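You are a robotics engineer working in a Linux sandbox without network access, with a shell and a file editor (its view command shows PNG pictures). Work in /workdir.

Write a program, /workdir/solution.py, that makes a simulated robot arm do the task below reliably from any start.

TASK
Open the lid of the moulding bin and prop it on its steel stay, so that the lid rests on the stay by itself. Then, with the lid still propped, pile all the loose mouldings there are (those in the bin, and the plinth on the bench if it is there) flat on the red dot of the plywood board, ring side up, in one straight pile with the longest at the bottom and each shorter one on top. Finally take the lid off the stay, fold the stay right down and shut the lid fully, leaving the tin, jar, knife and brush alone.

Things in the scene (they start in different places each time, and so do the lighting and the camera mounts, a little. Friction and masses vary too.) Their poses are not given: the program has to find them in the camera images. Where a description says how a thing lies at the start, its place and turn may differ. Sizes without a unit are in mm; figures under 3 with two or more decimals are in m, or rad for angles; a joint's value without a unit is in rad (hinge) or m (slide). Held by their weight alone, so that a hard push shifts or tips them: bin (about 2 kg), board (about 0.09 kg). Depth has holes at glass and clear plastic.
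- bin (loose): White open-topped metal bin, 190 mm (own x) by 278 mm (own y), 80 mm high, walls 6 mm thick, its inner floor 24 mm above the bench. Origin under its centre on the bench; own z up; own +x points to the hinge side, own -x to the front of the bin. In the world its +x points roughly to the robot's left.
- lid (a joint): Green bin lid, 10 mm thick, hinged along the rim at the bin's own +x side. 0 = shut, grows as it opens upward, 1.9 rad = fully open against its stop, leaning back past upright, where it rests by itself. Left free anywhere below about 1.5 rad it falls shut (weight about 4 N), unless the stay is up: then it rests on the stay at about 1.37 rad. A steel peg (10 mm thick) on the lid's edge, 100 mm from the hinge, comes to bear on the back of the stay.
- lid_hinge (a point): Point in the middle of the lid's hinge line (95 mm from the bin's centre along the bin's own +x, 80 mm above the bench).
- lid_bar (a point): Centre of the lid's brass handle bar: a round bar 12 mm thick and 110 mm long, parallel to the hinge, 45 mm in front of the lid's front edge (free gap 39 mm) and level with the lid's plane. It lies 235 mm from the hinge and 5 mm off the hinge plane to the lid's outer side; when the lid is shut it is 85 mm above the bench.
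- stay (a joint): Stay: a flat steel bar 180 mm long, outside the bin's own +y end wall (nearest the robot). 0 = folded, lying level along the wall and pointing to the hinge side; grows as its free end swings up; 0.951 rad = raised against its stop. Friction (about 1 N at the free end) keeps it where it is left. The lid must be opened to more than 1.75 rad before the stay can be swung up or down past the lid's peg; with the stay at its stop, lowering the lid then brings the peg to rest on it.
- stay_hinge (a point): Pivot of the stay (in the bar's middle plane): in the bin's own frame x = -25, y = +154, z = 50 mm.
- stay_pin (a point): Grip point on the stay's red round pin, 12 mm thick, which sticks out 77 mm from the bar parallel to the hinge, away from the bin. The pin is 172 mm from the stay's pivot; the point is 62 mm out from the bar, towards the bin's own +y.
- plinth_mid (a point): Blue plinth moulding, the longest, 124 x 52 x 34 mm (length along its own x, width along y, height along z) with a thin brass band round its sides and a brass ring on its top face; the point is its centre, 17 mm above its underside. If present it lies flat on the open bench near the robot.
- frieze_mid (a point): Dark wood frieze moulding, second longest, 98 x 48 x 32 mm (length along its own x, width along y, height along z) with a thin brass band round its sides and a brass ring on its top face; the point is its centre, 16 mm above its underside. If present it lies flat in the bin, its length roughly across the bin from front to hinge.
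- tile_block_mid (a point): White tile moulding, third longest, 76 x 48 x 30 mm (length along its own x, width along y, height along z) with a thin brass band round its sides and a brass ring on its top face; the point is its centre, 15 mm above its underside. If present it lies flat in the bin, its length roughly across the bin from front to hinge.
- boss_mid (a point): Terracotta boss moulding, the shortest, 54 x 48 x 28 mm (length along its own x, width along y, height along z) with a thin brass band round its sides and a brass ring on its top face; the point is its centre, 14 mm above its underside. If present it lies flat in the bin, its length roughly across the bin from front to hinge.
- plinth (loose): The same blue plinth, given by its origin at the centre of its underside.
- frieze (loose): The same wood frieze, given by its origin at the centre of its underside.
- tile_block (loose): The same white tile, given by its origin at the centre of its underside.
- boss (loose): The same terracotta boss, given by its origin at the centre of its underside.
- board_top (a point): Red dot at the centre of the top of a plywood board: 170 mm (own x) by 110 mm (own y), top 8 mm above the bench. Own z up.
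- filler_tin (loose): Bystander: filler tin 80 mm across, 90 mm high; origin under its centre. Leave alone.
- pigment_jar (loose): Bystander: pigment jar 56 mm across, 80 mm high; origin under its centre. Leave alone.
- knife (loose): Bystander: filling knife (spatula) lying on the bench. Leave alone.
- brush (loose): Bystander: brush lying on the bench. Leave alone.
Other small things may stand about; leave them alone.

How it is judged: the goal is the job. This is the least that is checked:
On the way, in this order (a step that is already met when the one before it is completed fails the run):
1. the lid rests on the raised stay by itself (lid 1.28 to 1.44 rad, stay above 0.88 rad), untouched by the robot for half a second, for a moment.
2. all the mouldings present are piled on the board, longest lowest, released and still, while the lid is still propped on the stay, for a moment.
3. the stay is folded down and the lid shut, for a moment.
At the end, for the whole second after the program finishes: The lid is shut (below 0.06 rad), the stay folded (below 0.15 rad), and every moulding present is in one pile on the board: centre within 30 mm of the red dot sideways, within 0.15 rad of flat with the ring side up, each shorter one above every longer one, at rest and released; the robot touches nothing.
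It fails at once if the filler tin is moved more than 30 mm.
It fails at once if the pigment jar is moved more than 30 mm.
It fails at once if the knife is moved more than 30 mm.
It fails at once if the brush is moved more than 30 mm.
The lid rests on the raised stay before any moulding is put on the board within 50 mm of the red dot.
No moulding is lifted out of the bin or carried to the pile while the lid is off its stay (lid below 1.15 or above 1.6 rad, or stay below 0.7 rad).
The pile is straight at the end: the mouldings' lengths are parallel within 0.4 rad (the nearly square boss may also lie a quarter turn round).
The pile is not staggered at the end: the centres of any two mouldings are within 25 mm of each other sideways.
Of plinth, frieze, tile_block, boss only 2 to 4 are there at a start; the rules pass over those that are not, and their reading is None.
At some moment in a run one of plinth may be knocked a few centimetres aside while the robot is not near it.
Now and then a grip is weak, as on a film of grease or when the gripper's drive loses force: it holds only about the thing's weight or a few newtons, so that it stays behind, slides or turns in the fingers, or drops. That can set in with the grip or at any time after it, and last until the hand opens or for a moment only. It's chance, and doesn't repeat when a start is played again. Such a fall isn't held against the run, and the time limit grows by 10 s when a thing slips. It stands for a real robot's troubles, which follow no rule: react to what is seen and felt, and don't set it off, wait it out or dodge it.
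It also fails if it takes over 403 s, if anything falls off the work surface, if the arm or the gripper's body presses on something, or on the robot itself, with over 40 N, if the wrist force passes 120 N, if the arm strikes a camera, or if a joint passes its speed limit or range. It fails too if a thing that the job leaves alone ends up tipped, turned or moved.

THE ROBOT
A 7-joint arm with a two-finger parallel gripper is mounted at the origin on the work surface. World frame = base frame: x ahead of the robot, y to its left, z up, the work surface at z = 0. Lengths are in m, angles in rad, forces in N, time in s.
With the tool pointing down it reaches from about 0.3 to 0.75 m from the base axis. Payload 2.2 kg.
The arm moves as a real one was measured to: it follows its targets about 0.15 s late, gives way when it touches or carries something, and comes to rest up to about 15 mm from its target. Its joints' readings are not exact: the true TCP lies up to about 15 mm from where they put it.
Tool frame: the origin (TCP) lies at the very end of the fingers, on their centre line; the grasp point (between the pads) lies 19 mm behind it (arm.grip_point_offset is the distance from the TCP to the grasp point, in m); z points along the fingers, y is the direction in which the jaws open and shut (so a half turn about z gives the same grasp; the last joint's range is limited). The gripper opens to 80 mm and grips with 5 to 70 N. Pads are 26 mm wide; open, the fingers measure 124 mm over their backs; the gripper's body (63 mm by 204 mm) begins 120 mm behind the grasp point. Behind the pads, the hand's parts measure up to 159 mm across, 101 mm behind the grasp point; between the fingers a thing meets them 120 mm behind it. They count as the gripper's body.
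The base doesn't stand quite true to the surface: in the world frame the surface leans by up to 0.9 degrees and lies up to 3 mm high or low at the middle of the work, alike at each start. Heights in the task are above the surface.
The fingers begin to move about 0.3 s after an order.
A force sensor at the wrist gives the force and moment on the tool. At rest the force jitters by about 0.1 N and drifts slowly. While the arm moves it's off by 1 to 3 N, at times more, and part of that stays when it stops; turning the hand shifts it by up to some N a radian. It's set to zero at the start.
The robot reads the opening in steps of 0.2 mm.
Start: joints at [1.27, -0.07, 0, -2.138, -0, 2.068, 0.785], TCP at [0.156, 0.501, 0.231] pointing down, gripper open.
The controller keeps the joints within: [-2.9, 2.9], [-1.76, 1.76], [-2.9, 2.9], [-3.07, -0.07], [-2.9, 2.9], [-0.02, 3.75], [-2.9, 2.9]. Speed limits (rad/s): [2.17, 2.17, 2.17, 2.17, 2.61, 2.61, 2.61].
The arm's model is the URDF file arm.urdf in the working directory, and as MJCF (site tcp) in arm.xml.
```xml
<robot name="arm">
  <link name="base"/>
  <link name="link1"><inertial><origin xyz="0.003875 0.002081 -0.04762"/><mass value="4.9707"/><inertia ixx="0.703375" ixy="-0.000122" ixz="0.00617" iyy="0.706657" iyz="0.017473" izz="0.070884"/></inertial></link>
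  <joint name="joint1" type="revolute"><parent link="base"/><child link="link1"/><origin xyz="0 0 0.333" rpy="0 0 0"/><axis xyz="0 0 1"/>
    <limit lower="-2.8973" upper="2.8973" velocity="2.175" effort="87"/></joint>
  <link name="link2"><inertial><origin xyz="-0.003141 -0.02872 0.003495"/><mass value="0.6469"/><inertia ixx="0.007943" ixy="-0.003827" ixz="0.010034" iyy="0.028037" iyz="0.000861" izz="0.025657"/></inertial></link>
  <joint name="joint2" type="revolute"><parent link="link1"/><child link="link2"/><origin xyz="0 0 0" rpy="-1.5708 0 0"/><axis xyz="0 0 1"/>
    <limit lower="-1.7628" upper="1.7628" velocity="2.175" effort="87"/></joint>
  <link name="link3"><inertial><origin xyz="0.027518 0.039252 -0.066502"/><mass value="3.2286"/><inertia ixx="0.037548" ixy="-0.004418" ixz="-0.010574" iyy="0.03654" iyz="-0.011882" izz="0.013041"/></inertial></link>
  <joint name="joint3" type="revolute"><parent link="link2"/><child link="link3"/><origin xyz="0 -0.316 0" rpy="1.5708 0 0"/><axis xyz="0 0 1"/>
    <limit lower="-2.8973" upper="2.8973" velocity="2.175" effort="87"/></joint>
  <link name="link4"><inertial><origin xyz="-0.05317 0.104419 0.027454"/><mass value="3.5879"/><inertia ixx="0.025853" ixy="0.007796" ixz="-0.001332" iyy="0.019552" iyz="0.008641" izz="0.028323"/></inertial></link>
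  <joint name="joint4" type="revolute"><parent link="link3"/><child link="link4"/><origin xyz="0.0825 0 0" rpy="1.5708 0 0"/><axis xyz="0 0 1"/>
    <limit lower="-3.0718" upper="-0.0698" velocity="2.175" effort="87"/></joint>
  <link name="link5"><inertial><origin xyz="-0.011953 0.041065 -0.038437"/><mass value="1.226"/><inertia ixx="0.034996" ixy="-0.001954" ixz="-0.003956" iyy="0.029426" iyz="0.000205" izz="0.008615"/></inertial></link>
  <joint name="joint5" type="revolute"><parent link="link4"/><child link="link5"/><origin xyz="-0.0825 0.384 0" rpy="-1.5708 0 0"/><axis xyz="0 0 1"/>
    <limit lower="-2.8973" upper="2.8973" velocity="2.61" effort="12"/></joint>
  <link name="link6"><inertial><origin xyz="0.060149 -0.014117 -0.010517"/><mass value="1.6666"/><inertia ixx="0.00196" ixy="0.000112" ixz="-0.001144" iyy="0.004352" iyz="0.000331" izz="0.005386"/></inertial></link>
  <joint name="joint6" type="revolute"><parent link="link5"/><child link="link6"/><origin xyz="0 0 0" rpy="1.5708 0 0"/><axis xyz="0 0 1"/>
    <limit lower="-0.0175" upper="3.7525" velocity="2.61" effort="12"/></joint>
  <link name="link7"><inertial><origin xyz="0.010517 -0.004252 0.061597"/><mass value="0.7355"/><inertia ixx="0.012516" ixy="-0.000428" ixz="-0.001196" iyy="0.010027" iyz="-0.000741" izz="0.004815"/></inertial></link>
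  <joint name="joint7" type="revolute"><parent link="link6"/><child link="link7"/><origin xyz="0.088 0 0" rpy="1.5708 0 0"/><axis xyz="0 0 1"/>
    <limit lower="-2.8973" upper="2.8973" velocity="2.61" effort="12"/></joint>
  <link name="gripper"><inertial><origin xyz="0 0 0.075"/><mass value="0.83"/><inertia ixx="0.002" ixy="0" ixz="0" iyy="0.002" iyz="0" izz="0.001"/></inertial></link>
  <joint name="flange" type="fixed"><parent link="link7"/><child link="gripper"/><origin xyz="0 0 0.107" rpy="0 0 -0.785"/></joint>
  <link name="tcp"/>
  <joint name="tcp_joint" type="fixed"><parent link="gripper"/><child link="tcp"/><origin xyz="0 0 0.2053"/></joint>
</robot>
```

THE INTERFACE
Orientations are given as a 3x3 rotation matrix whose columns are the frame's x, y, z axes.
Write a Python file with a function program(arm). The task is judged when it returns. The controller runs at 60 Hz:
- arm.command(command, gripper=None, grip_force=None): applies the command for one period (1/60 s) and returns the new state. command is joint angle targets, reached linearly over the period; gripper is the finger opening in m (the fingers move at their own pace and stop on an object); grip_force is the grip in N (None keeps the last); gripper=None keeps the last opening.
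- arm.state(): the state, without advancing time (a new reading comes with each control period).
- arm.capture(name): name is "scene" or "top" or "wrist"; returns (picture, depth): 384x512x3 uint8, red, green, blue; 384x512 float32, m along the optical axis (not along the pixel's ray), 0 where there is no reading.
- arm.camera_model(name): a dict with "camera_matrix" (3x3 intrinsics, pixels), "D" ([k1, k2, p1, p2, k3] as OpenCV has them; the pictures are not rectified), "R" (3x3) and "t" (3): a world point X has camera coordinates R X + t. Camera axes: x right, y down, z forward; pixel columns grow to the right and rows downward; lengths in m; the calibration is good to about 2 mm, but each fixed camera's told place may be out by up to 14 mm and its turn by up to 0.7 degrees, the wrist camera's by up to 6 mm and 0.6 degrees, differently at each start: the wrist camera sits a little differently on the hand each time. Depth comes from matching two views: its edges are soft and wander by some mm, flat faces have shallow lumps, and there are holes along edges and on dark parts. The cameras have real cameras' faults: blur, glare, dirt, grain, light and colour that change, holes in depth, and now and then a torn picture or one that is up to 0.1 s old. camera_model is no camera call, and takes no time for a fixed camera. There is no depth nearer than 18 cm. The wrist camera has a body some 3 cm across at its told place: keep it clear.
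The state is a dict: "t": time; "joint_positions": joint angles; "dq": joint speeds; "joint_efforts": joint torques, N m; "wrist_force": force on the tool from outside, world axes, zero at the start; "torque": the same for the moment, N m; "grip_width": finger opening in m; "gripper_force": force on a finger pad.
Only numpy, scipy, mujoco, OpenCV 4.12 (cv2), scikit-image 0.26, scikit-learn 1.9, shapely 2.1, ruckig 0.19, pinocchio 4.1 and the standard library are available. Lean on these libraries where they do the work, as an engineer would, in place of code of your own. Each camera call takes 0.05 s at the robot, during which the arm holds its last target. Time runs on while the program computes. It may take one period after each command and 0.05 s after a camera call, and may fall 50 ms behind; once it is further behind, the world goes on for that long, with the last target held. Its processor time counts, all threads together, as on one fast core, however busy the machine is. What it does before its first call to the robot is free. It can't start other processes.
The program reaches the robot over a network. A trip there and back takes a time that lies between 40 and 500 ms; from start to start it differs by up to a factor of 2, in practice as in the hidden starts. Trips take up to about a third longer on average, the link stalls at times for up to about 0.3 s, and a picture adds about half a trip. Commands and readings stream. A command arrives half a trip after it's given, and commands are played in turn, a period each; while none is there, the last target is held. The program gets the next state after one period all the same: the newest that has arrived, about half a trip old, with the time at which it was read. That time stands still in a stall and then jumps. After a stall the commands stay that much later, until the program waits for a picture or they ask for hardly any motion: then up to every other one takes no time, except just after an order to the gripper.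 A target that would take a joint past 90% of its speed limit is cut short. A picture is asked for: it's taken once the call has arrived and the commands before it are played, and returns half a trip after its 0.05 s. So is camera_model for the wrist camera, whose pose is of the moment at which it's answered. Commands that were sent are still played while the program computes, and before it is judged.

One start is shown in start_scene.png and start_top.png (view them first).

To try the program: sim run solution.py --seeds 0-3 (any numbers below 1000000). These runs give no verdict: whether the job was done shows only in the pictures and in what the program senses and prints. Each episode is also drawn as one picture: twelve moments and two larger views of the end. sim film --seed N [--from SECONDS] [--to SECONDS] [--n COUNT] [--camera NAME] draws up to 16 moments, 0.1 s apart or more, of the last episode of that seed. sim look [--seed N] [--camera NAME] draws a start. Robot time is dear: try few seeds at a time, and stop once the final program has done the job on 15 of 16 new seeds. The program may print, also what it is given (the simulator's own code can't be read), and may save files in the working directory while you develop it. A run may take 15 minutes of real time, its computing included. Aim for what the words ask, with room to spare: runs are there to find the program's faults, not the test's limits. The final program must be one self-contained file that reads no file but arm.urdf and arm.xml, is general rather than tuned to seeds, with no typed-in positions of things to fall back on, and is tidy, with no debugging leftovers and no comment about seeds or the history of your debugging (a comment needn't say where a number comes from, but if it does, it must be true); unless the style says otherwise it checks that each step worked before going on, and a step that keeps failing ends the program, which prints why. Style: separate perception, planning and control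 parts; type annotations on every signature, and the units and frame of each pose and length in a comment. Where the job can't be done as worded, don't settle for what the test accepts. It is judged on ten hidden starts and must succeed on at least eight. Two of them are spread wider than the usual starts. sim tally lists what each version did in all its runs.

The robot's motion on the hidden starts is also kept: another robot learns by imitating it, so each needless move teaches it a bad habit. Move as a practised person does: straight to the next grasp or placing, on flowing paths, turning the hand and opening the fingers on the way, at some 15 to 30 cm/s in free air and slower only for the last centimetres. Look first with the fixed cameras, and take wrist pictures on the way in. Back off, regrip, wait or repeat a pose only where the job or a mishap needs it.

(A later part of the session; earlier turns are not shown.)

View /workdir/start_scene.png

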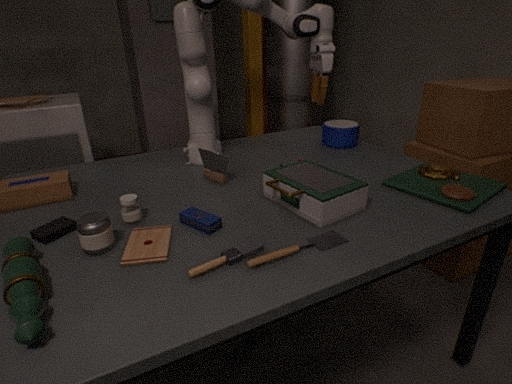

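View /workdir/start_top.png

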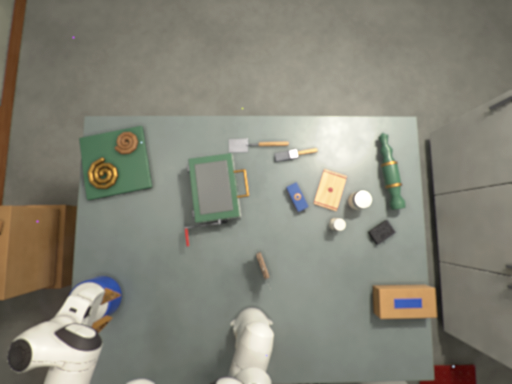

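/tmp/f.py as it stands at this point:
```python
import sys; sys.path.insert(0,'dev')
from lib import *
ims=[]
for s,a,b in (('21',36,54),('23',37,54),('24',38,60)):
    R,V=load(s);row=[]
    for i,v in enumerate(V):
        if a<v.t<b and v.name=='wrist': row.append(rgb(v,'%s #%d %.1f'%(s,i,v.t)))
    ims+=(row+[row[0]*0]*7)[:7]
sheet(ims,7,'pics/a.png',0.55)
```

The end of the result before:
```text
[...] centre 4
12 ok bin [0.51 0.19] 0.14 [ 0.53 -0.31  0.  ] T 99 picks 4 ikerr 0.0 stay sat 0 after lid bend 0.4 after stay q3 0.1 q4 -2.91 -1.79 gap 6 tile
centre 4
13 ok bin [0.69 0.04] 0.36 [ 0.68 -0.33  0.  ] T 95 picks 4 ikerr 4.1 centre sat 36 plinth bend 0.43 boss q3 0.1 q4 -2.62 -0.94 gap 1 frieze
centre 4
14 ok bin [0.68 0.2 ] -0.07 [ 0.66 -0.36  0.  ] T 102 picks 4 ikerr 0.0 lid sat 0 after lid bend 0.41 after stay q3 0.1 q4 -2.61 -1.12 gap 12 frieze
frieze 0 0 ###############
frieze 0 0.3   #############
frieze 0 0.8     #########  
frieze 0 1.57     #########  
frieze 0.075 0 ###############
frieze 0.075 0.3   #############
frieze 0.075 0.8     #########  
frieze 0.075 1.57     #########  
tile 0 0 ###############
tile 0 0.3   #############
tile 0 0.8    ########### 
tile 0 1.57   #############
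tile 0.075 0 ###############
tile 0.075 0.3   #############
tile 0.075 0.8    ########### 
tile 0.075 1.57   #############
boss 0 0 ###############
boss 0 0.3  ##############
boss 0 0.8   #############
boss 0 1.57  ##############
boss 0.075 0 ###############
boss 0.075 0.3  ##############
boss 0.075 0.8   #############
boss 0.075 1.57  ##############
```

```bash
cd /workdir && python3 - <<'E'
import ast,re
src=open('solution.py').read();t=ast.parse(src)
for n in ast.walk(t):
    if isinstance(n,ast.FunctionDef):
        if n.returns is None or any(a.annotation is None and a.arg!='self' for a in n.args.args): print('unannotated',n.name)
        if not ast.get_docstring(n): print('nodoc',n.name,end='; ')
        if len(re.findall(r'\b'+n.name+r'\b',src))<2: print('UNUSED',n.name)
for n in t.body:
    if isinstance(n,ast.Assign):
        for x in ast.walk(n.targets[0]):
            if isinstance(x,ast.Name) and len(re.findall(r'\b'+x.id+r'\b',src))<2: print('UNUSED',x.id)
E
echo; awk 'length>120' solution.py; python3 -m pyflakes solution.py; grep -n -i "seed\|debug\|todo" solution.py; cp solution.py dev/final_a.py; sim run solution.py --seeds 25-28
```

```text
nodoc hand_pose; nodoc hand_frame; nodoc box_points; nodoc program; UNUSED program
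nodoc to_world; nodoc to_own; nodoc centre; nodoc __init__; nodoc middle; nodoc _fit_bench; nodoc cost; nodoc match; nodoc gaps; nodoc cost; nodoc __init__; nodoc __init__; nodoc hold; nodoc __init__; nodoc __init__; nodoc say; nodoc let_go; nodoc pile_on_dot; 
seed 25: ran (71.78 s, 1.12 s of it while the program computed)
  peaks (forces smoothed over 0.04 s; joint_speed as a share of its limit): {'wrist_N': 8.94, 'joint_speed': 0.53}
  printed:
      11.6 s  in the bin: boss, tile, frieze
      24.0 s  the lid rests on the stay
      48.9 s  the pile is complete
      56.2 s  in the bin: nothing
      69.8 s  the stay is folded and the lid shut
      69.8 s  done
seed 26: ran (62.07 s, 0.71 s of it while the program computed)
  peaks (forces smoothed over 0.04 s; joint_speed as a share of its limit): {'wrist_N': 6.59, 'joint_speed': 0.67}
  printed:
      11.1 s  in the bin: tile, boss
      23.3 s  the lid rests on the stay
      39.7 s  the pile is complete
      46.6 s  in the bin: nothing
      60.2 s  the stay is folded and the lid shut
      60.2 s  done
seed 27: ran (74.61 s, 0.7 s of it while the program computed)
  peaks (forces smoothed over 0.04 s; joint_speed as a share of its limit): {'wrist_N': 6.14, 'joint_speed': 0.64}
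  printed:
      11.3 s  in the bin: frieze, boss
      24.7 s  the lid rests on the stay
      51.0 s  the pile is complete
      58.8 s  in the bin: nothing
      72.5 s  the stay is folded and the lid shut
      72.5 s  done
seed 28: ran (71.44 s, 0.73 s of it while the program computed)
  peaks (forces smoothed over 0.04 s; joint_speed as a share of its limit): {'wrist_N': 5.77, 'joint_speed': 0.59}
  printed:
      10.8 s  in the bin: tile, frieze
      23.8 s  the lid rests on the stay
      48.6 s  the pile is complete
      55.9 s  in the bin: nothing
      69.5 s  the stay is folded and the lid shut
      69.5 s  done
seed 25 drawn, picture: /workdir/pics/film_68_25.png
seed 26 drawn, picture: /workdir/pics/film_68_26.png
seed 27 drawn, picture: /workdir/pics/film_68_27.png
seed 28 drawn, picture: /workdir/pics/film_68_28.png
4 run
```

```bash
cd /workdir && cat > dev/ends.py <<'E'
import sys,glob,cv2,numpy as np
rows=[]
for s in sys.argv[1:]:
    f=max(glob.glob(f'pics/film_*_{s}.png'),key=lambda f:int(f.split('_')[1]));im=cv2.imread(f)
    r=np.hstack([cv2.resize(im[450:675,900:1200],(600,450),interpolation=cv2.INTER_CUBIC),im[675:1125,:600],cv2.resize(im[775:1000,750:1050],(600,450),interpolation=cv2.INTER_CUBIC)])
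    cv2.putText(r,s,(500,40),0,1.2,(0,0,255),2);rows.append(r)
cv2.imwrite('pics/a.png',np.vstack(rows))
E
python3 dev/ends.py 25 26 27 28
```

View /workdir/pics/a.png

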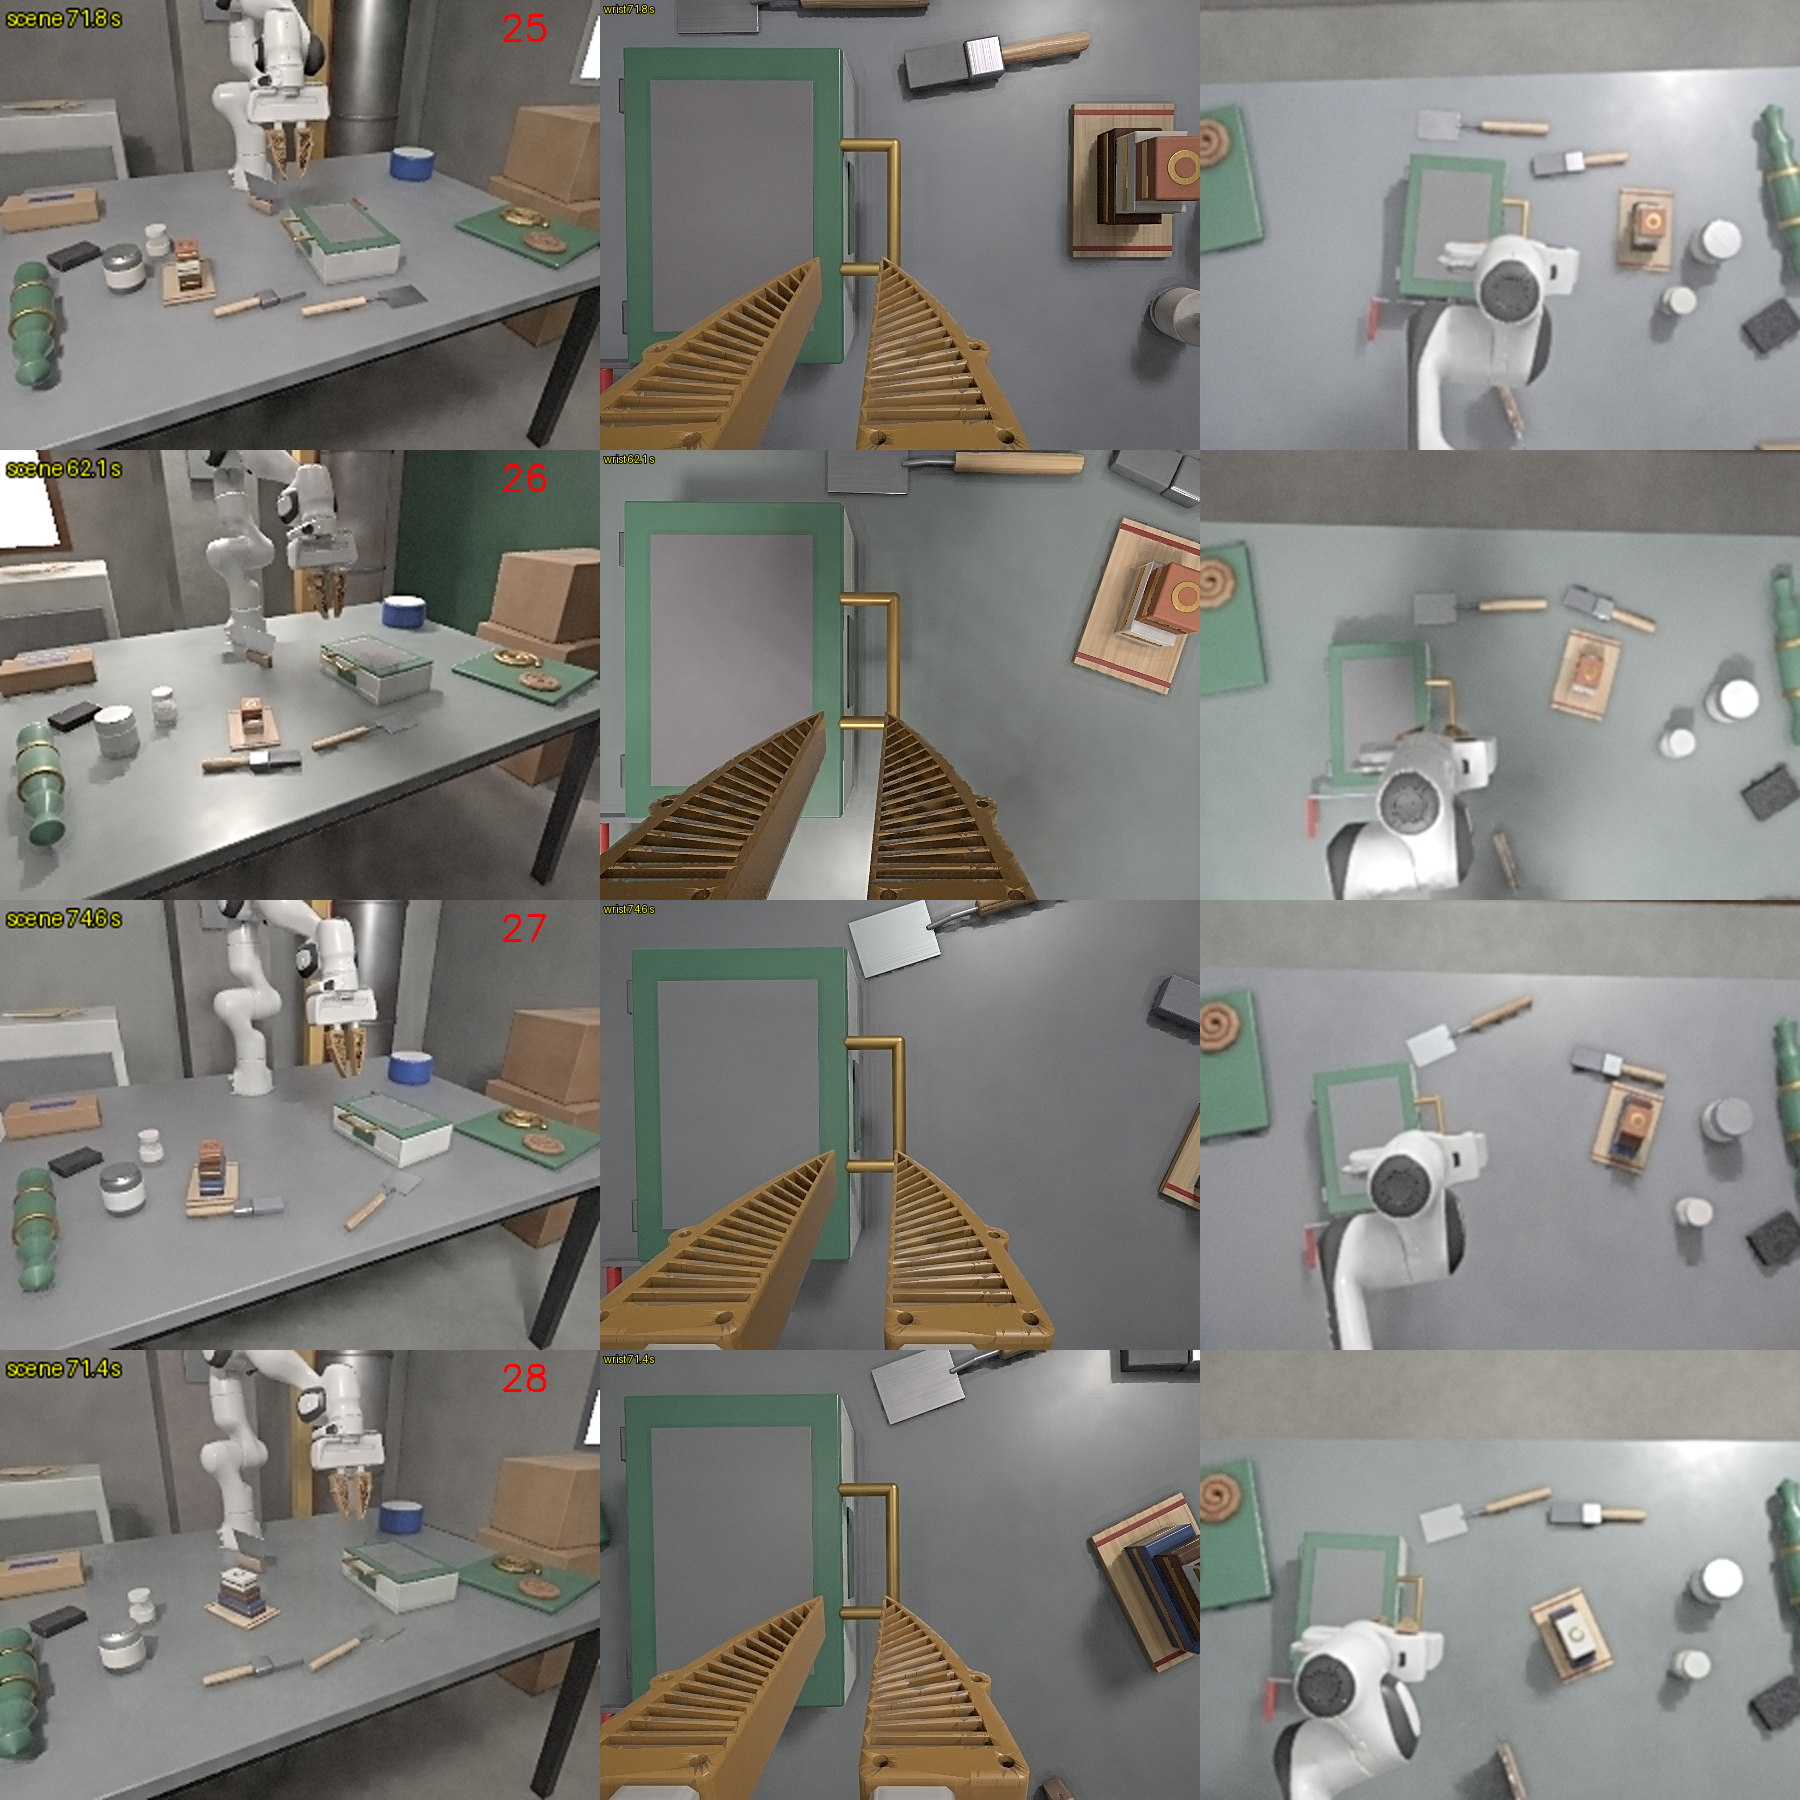

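```bash
cd /workdir && sim run solution.py --seeds 29-34 | tee -a dev/final.log | grep -v -e printed -e drawn; python3 dev/ends.py 29 30 31 32 33 34; python3 -c "
import cv2;im=cv2.imread('pics/a.png');cv2.imwrite('pics/a.png',cv2.resize(im,None,fx=.72,fy=.72,interpolation=cv2.INTER_AREA))"
```

View /workdir/pics/a.png

```text
seed 29: ran (112.22 s, 0.81 s of it while the program computed)
  peaks (forces smoothed over 0.04 s; joint_speed as a share of its limit): {'wrist_N': 8.05, 'joint_speed': 0.6}
      11.8 s  in the bin: tile
      24.9 s  the lid rests on the stay
      39.9 s  the pile is complete
      46.9 s  in the bin: nothing
      60.4 s  the stay is folded and the lid shut
      62.7 s  the pile is 19 mm from the dot
      83.6 s  the lid rests on the stay
      89.3 s  the pile is 3 mm from the dot
      89.3 s  the pile is complete
      96.2 s  in the bin: nothing
     110.0 s  the stay is folded and the lid shut
     110.0 s  done
seed 30: ran (77.31 s, 1.14 s of it while the program computed)
  peaks (forces smoothed over 0.04 s; joint_speed as a share of its limit): {'wrist_N': 6.08, 'joint_speed': 0.69}
      10.9 s  in the bin: boss, tile, frieze
      24.3 s  the lid rests on the stay
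      55.3 s  the pile is complete
      61.7 s  in the bin: nothing
      75.4 s  the stay is folded and the lid shut
      75.4 s  done
seed 31: ran (69.08 s, 0.65 s of it while the program computed)
  peaks (forces smoothed over 0.04 s; joint_speed as a share of its limit): {'wrist_N': 7.46, 'joint_speed': 0.6}
      12.6 s  in the bin: boss
      26.5 s  the lid rests on the stay
      41.6 s  the pile is complete
      48.6 s  in the bin: nothing
      51.8 s  the pile is 13 mm from the dot
      66.8 s  the stay is folded and the lid shut
      66.8 s  done
seed 32: ran (80.36 s, 0.77 s of it while the program computed)
  peaks (forces smoothed over 0.04 s; joint_speed as a share of its limit): {'wrist_N': 6.03, 'joint_speed': 0.67}
      10.8 s  in the bin: frieze
      23.9 s  the lid rests on the stay
      27.1 s  lost the plinth
      32.1 s  lost the plinth
      43.2 s  the plinth does not lie right
      58.2 s  the pile is complete
      65.2 s  in the bin: nothing
      78.5 s  the stay is folded and the lid shut
      78.5 s  done
seed 33: ran (64.51 s, 0.92 s of it while the program computed)
  peaks (forces smoothed over 0.04 s; joint_speed as a share of its limit): {'wrist_N': 4.06, 'joint_speed': 0.58}
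      11.7 s  in the bin: boss, tile
      24.1 s  the lid rests on the stay
      26.9 s  lost the tile
      42.7 s  the pile is complete
      49.3 s  in the bin: nothing
      62.5 s  the stay is folded and the lid shut
      62.5 s  done
seed 34: ran (70.06 s, 0.81 s of it while the program computed)
  peaks (forces smoothed over 0.04 s; joint_speed as a share of its limit): {'wrist_N': 5.37, 'joint_speed': 0.57}
      11.2 s  in the bin: frieze, boss
      24.0 s  the lid rests on the stay
      47.5 s  the pile is complete
      54.5 s  in the bin: nothing
      68.2 s  the stay is folded and the lid shut
      68.2 s  done
6 run
```

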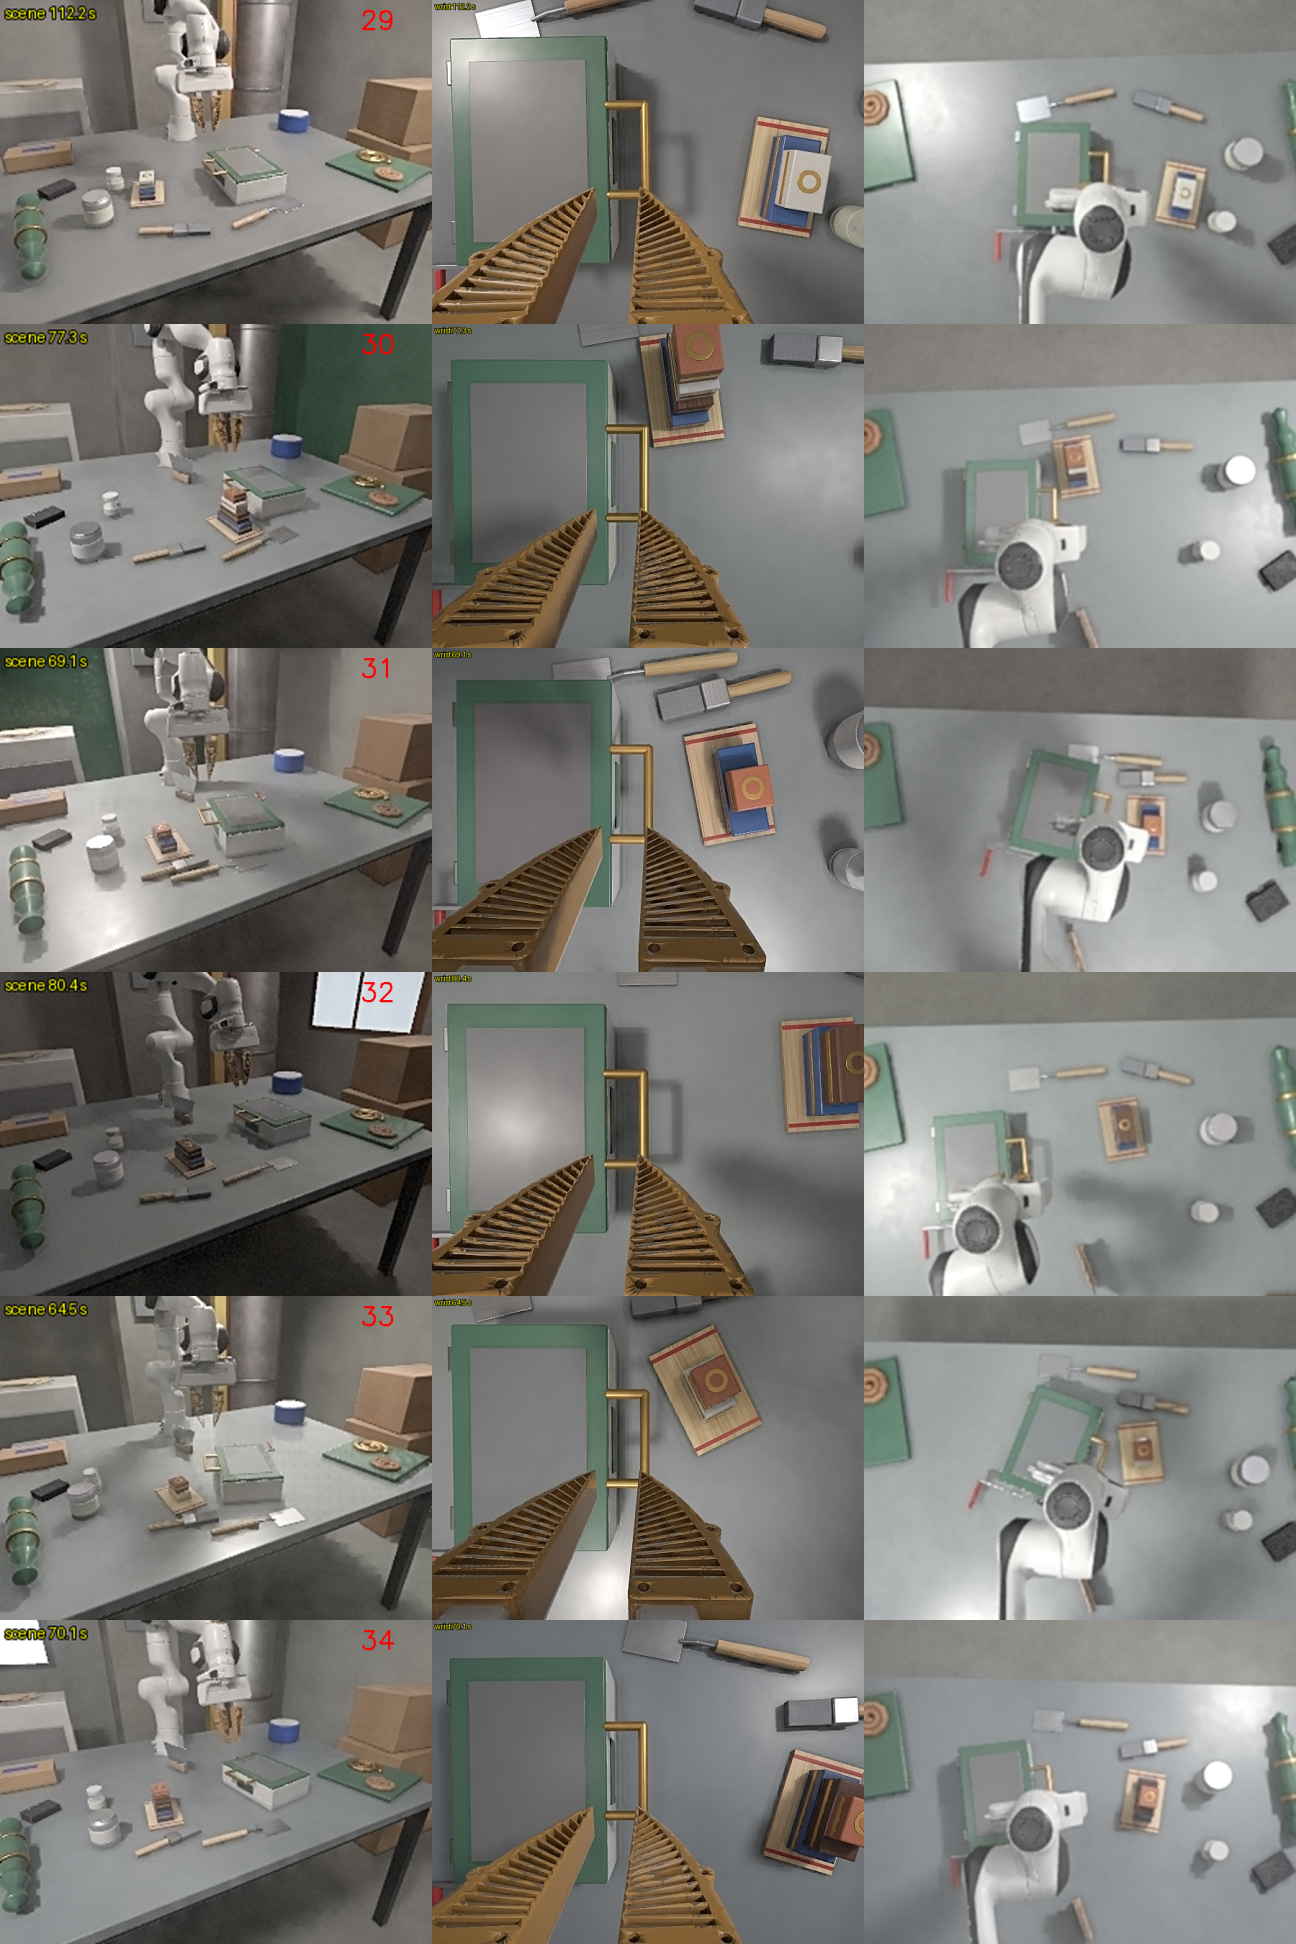

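```bash
cd /workdir && sim run solution.py --seeds 35-40 | tee -a dev/final.log | grep -v -e printed -e drawn; python3 dev/ends.py 35 36 37 38 39 40; python3 -c "
import cv2;im=cv2.imread('pics/a.png');cv2.imwrite('pics/a.png',cv2.resize(im,None,fx=.72,fy=.72,interpolation=cv2.INTER_AREA))"; sim tally | tail -12; cmp solution.py dev/final_a.py
```

View /workdir/pics/a.png

```text
seed 35: ran (73.82 s, 1.07 s of it while the program computed)
  peaks (forces smoothed over 0.04 s; joint_speed as a share of its limit): {'wrist_N': 7.54, 'joint_speed': 0.57}
      11.4 s  in the bin: boss, tile, frieze
      24.1 s  the lid rests on the stay
      50.9 s  the pile is complete
      58.2 s  in the bin: nothing
      71.8 s  the stay is folded and the lid shut
      71.8 s  done
seed 36: ran (72.48 s, 0.92 s of it while the program computed)
  peaks (forces smoothed over 0.04 s; joint_speed as a share of its limit): {'wrist_N': 7.49, 'joint_speed': 0.68}
      11.8 s  in the bin: boss, tile
      25.4 s  the lid rests on the stay
      48.2 s  the pile is complete
      55.0 s  in the bin: nothing
      68.8 s  the stay is folded and the lid shut
      70.7 s  the pile is 9 mm from the dot
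      70.7 s  done
seed 37: ran (71.57 s, 0.77 s of it while the program computed)
  peaks (forces smoothed over 0.04 s; joint_speed as a share of its limit): {'wrist_N': 4.39, 'joint_speed': 0.62}
      11.8 s  in the bin: tile, boss
      25.7 s  the lid rests on the stay
      48.6 s  the pile is complete
      55.5 s  in the bin: nothing
      69.4 s  the stay is folded and the lid shut
      69.4 s  done
seed 38: ran (68.4 s, 0.73 s of it while the program computed)
  peaks (forces smoothed over 0.04 s; joint_speed as a share of its limit): {'wrist_N': 6.37, 'joint_speed': 0.67}
      11.1 s  in the bin: boss, frieze
      24.2 s  the lid rests on the stay
      46.3 s  the pile is complete
      52.7 s  in the bin: nothing
      66.2 s  the stay is folded and the lid shut
      66.2 s  done
seed 39: ran (89.79 s, 1.29 s of it while the program computed)
  peaks (forces smoothed over 0.04 s; joint_speed as a share of its limit): {'wrist_N': 6.27, 'joint_speed': 0.69}
      11.5 s  in the bin: boss, frieze, tile
      24.7 s  the lid rests on the stay
      52.5 s  lost the boss
      57.5 s  lost the boss
      67.3 s  the pile is complete
      74.0 s  in the bin: nothing
      87.7 s  the stay is folded and the lid shut
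      87.7 s  done
seed 40: ran (78.72 s, 0.84 s of it while the program computed)
  peaks (forces smoothed over 0.04 s; joint_speed as a share of its limit): {'wrist_N': 7.79, 'joint_speed': 0.72}
      11.8 s  in the bin: frieze
      25.2 s  the lid rests on the stay
      36.8 s  the plinth does not lie right
      55.4 s  the pile is complete
      62.3 s  in the bin: nothing
      76.5 s  the stay is folded and the lid shut
      76.5 s  done
6 run
version 5, dev_run.py: 12 runs, on seeds 4-15; peak wrist force 6 N, highest fall 0 mm, largest shift of a thing to be left alone 0 mm
version 6, dev_run.py: 4 runs, on seeds 3-6; peak wrist force 9 N, highest fall 1 mm, largest shift of a thing to be left alone 0 mm
version 7, dev_run.py: 8 runs, on seeds 7-14; peak wrist force 67 N, highest fall 4 mm, largest shift of a thing to be left alone 3 mm
version 8, dev_run.py: 8 runs, on seeds 8,11,15-20; peak wrist force 8 N, highest fall 1 mm, largest shift of a thing to be left alone 0 mm
version 9, dev_run.py: 2 runs, on seeds 17-18; peak wrist force 6 N, highest fall 1 mm, largest shift of a thing to be left alone 0 mm
version 10, dev_run.py: 1 runs, on seeds 19; peak wrist force 7 N, highest fall 64 mm, largest shift of a thing to be left alone 0 mm
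version 11, dev_run.py: 1 runs, on seeds 20; peak wrist force 13 N, highest fall 78 mm, largest shift of a thing to be left alone 0 mm
version 12, dev_run.py: 1 runs, on seeds 7; peak wrist force 13 N, highest fall 84 mm, largest shift of a thing to be left alone 3 mm
version 13, dev_run.py: 1 runs, on seeds 7; peak wrist force 2 N, highest fall 0 mm, largest shift of a thing to be left alone 0 mm
version 14, dev_run.py: 4 runs, on seeds 21-24; peak wrist force 10 N, highest fall 1 mm, largest shift of a thing to be left alone 0 mm
version 15, dev_run.py: 2 runs, on seeds 21,24; peak wrist force 9 N, highest fall 1 mm, largest shift of a thing to be left alone 0 mm
version 16, solution.py as it stands: 16 runs, on seeds 25-40; peak wrist force 9 N, highest fall 1 mm, largest shift of a thing to be left alone 0 mm
```

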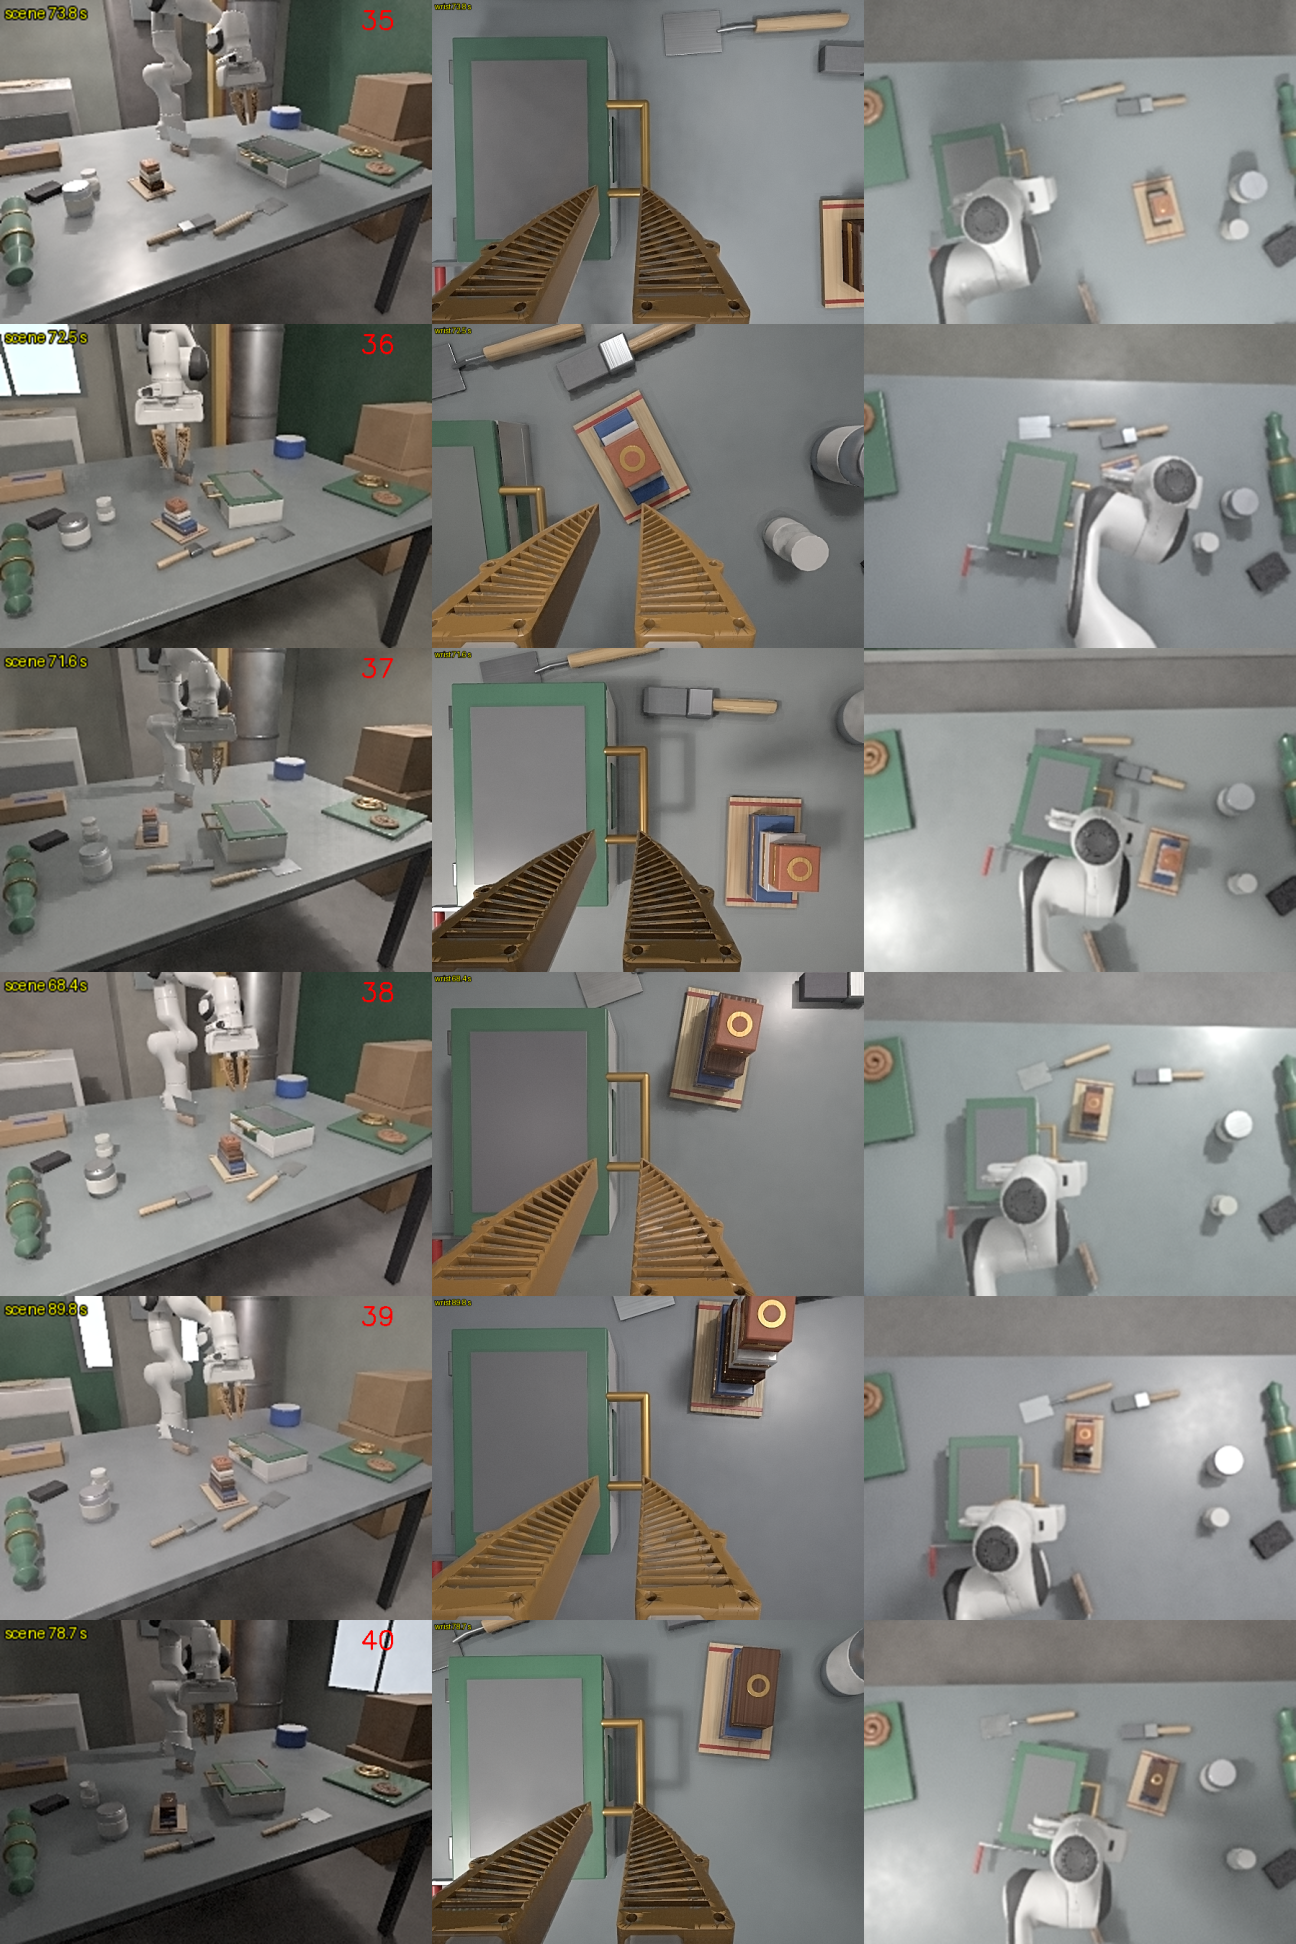

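```bash
cd /workdir && a=$(sim film --seed 39 --from 51 --to 58.5 --n 8 --camera wrist | awk '{print $2}'); b=$(sim film --seed 32 --from 26 --to 43.5 --n 8 --camera wrist| awk '{print $2}'); c=$(sim film --seed 40 --from 29 --to 39 --n 8 --camera top| awk '{print $2}'); python3 -c "
import cv2,numpy as np
cv2.imwrite('pics/a.png',np.vstack([cv2.imread(f) for f in ('$a','$b','$c')]))"; wc -l solution.py
```

View /workdir/pics/a.png

```text
1730 solution.py
```

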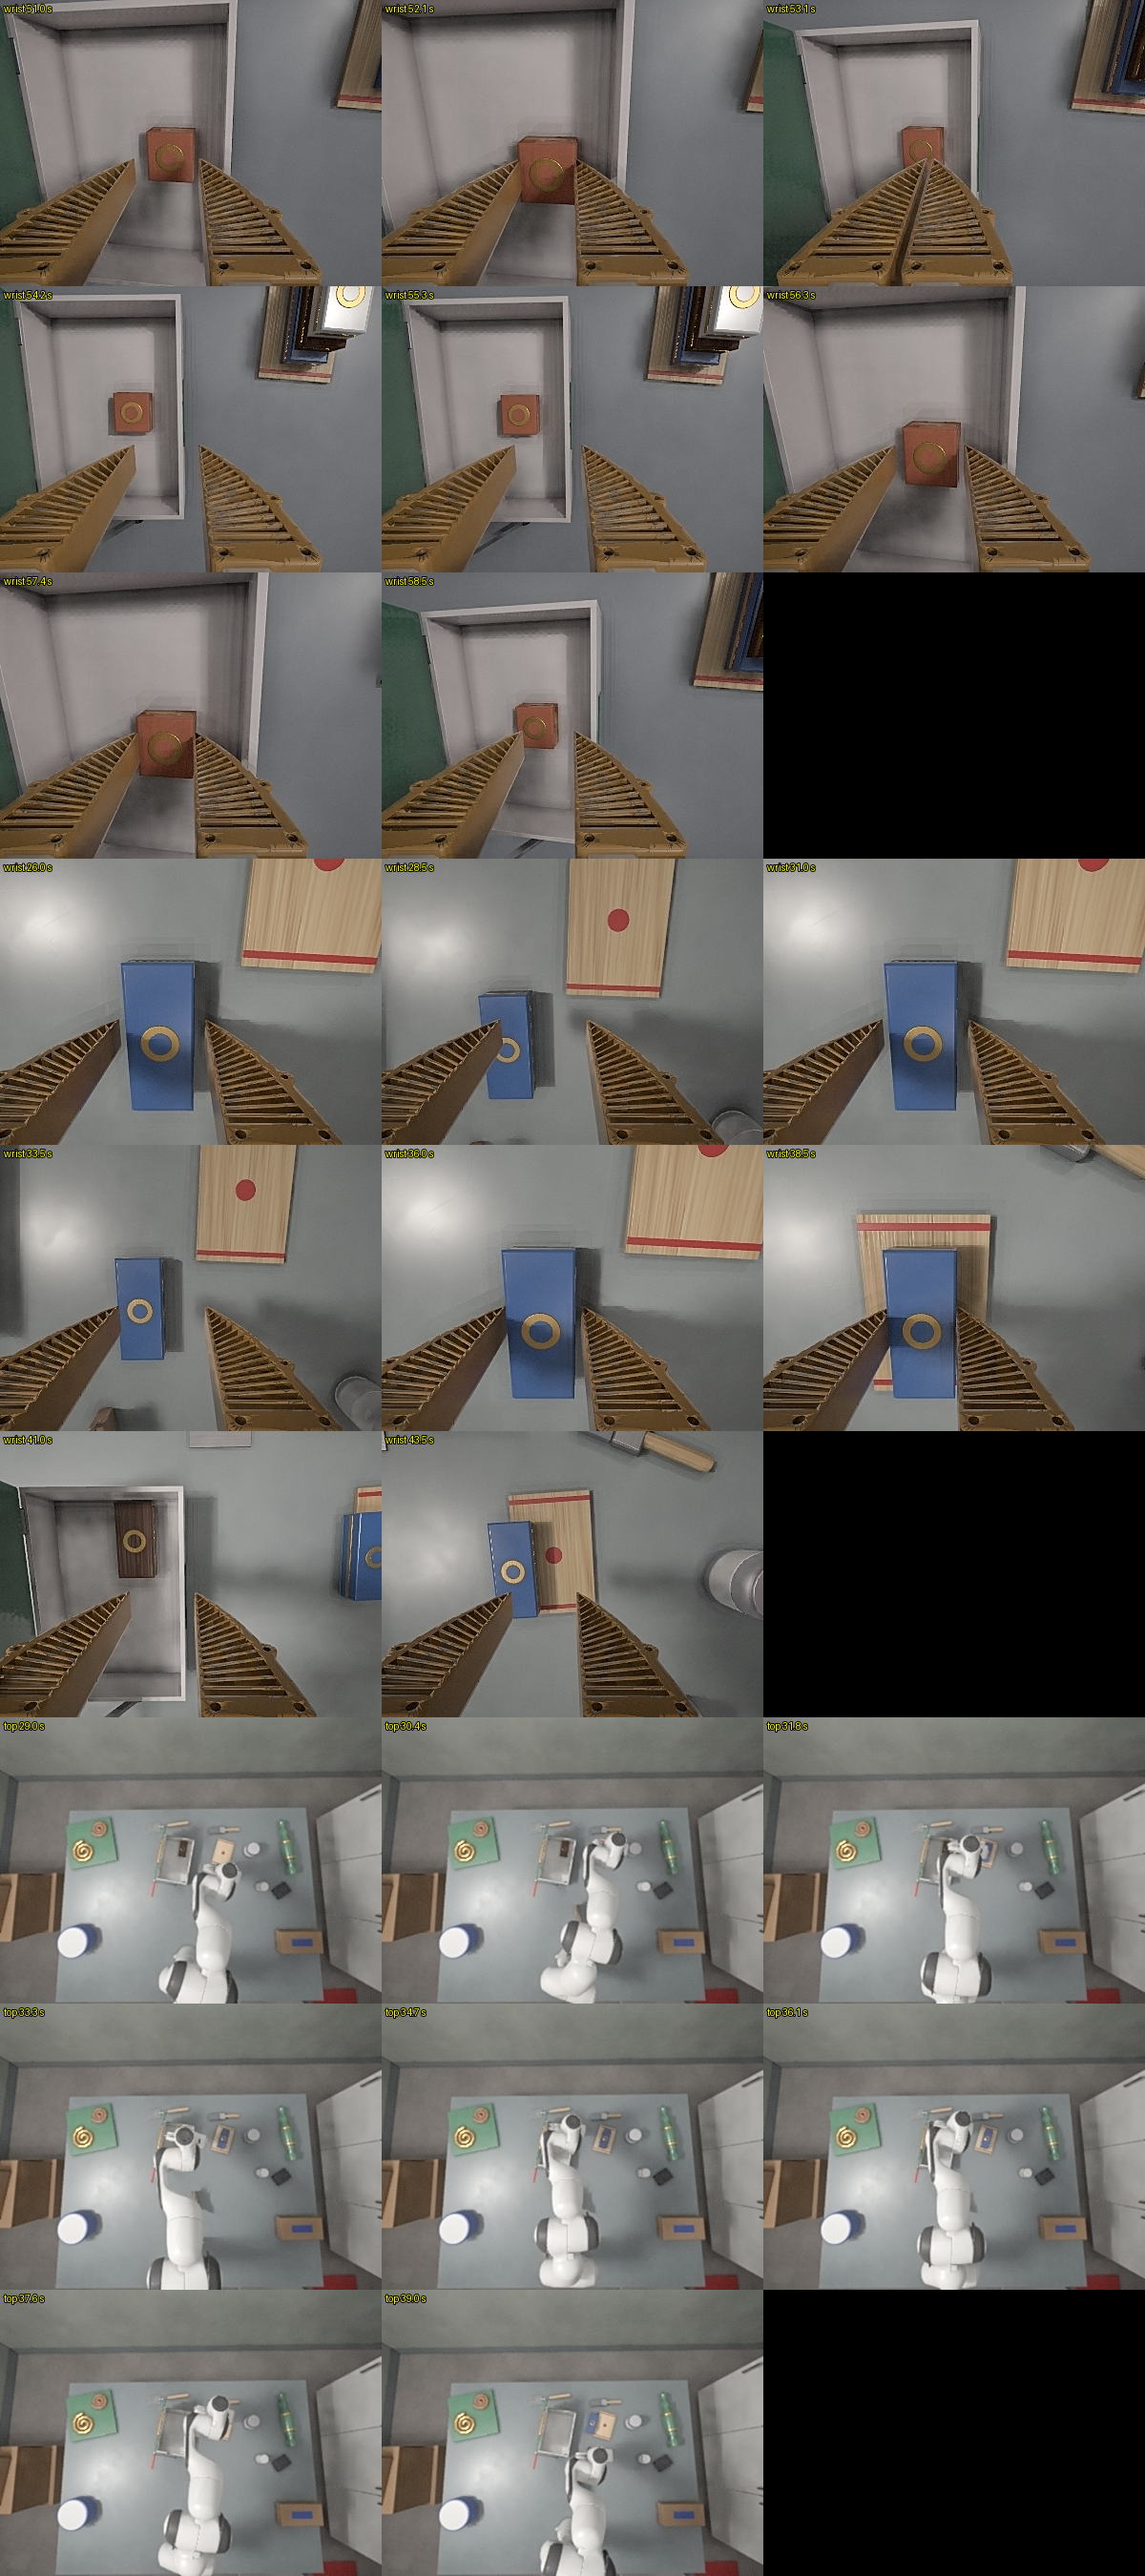

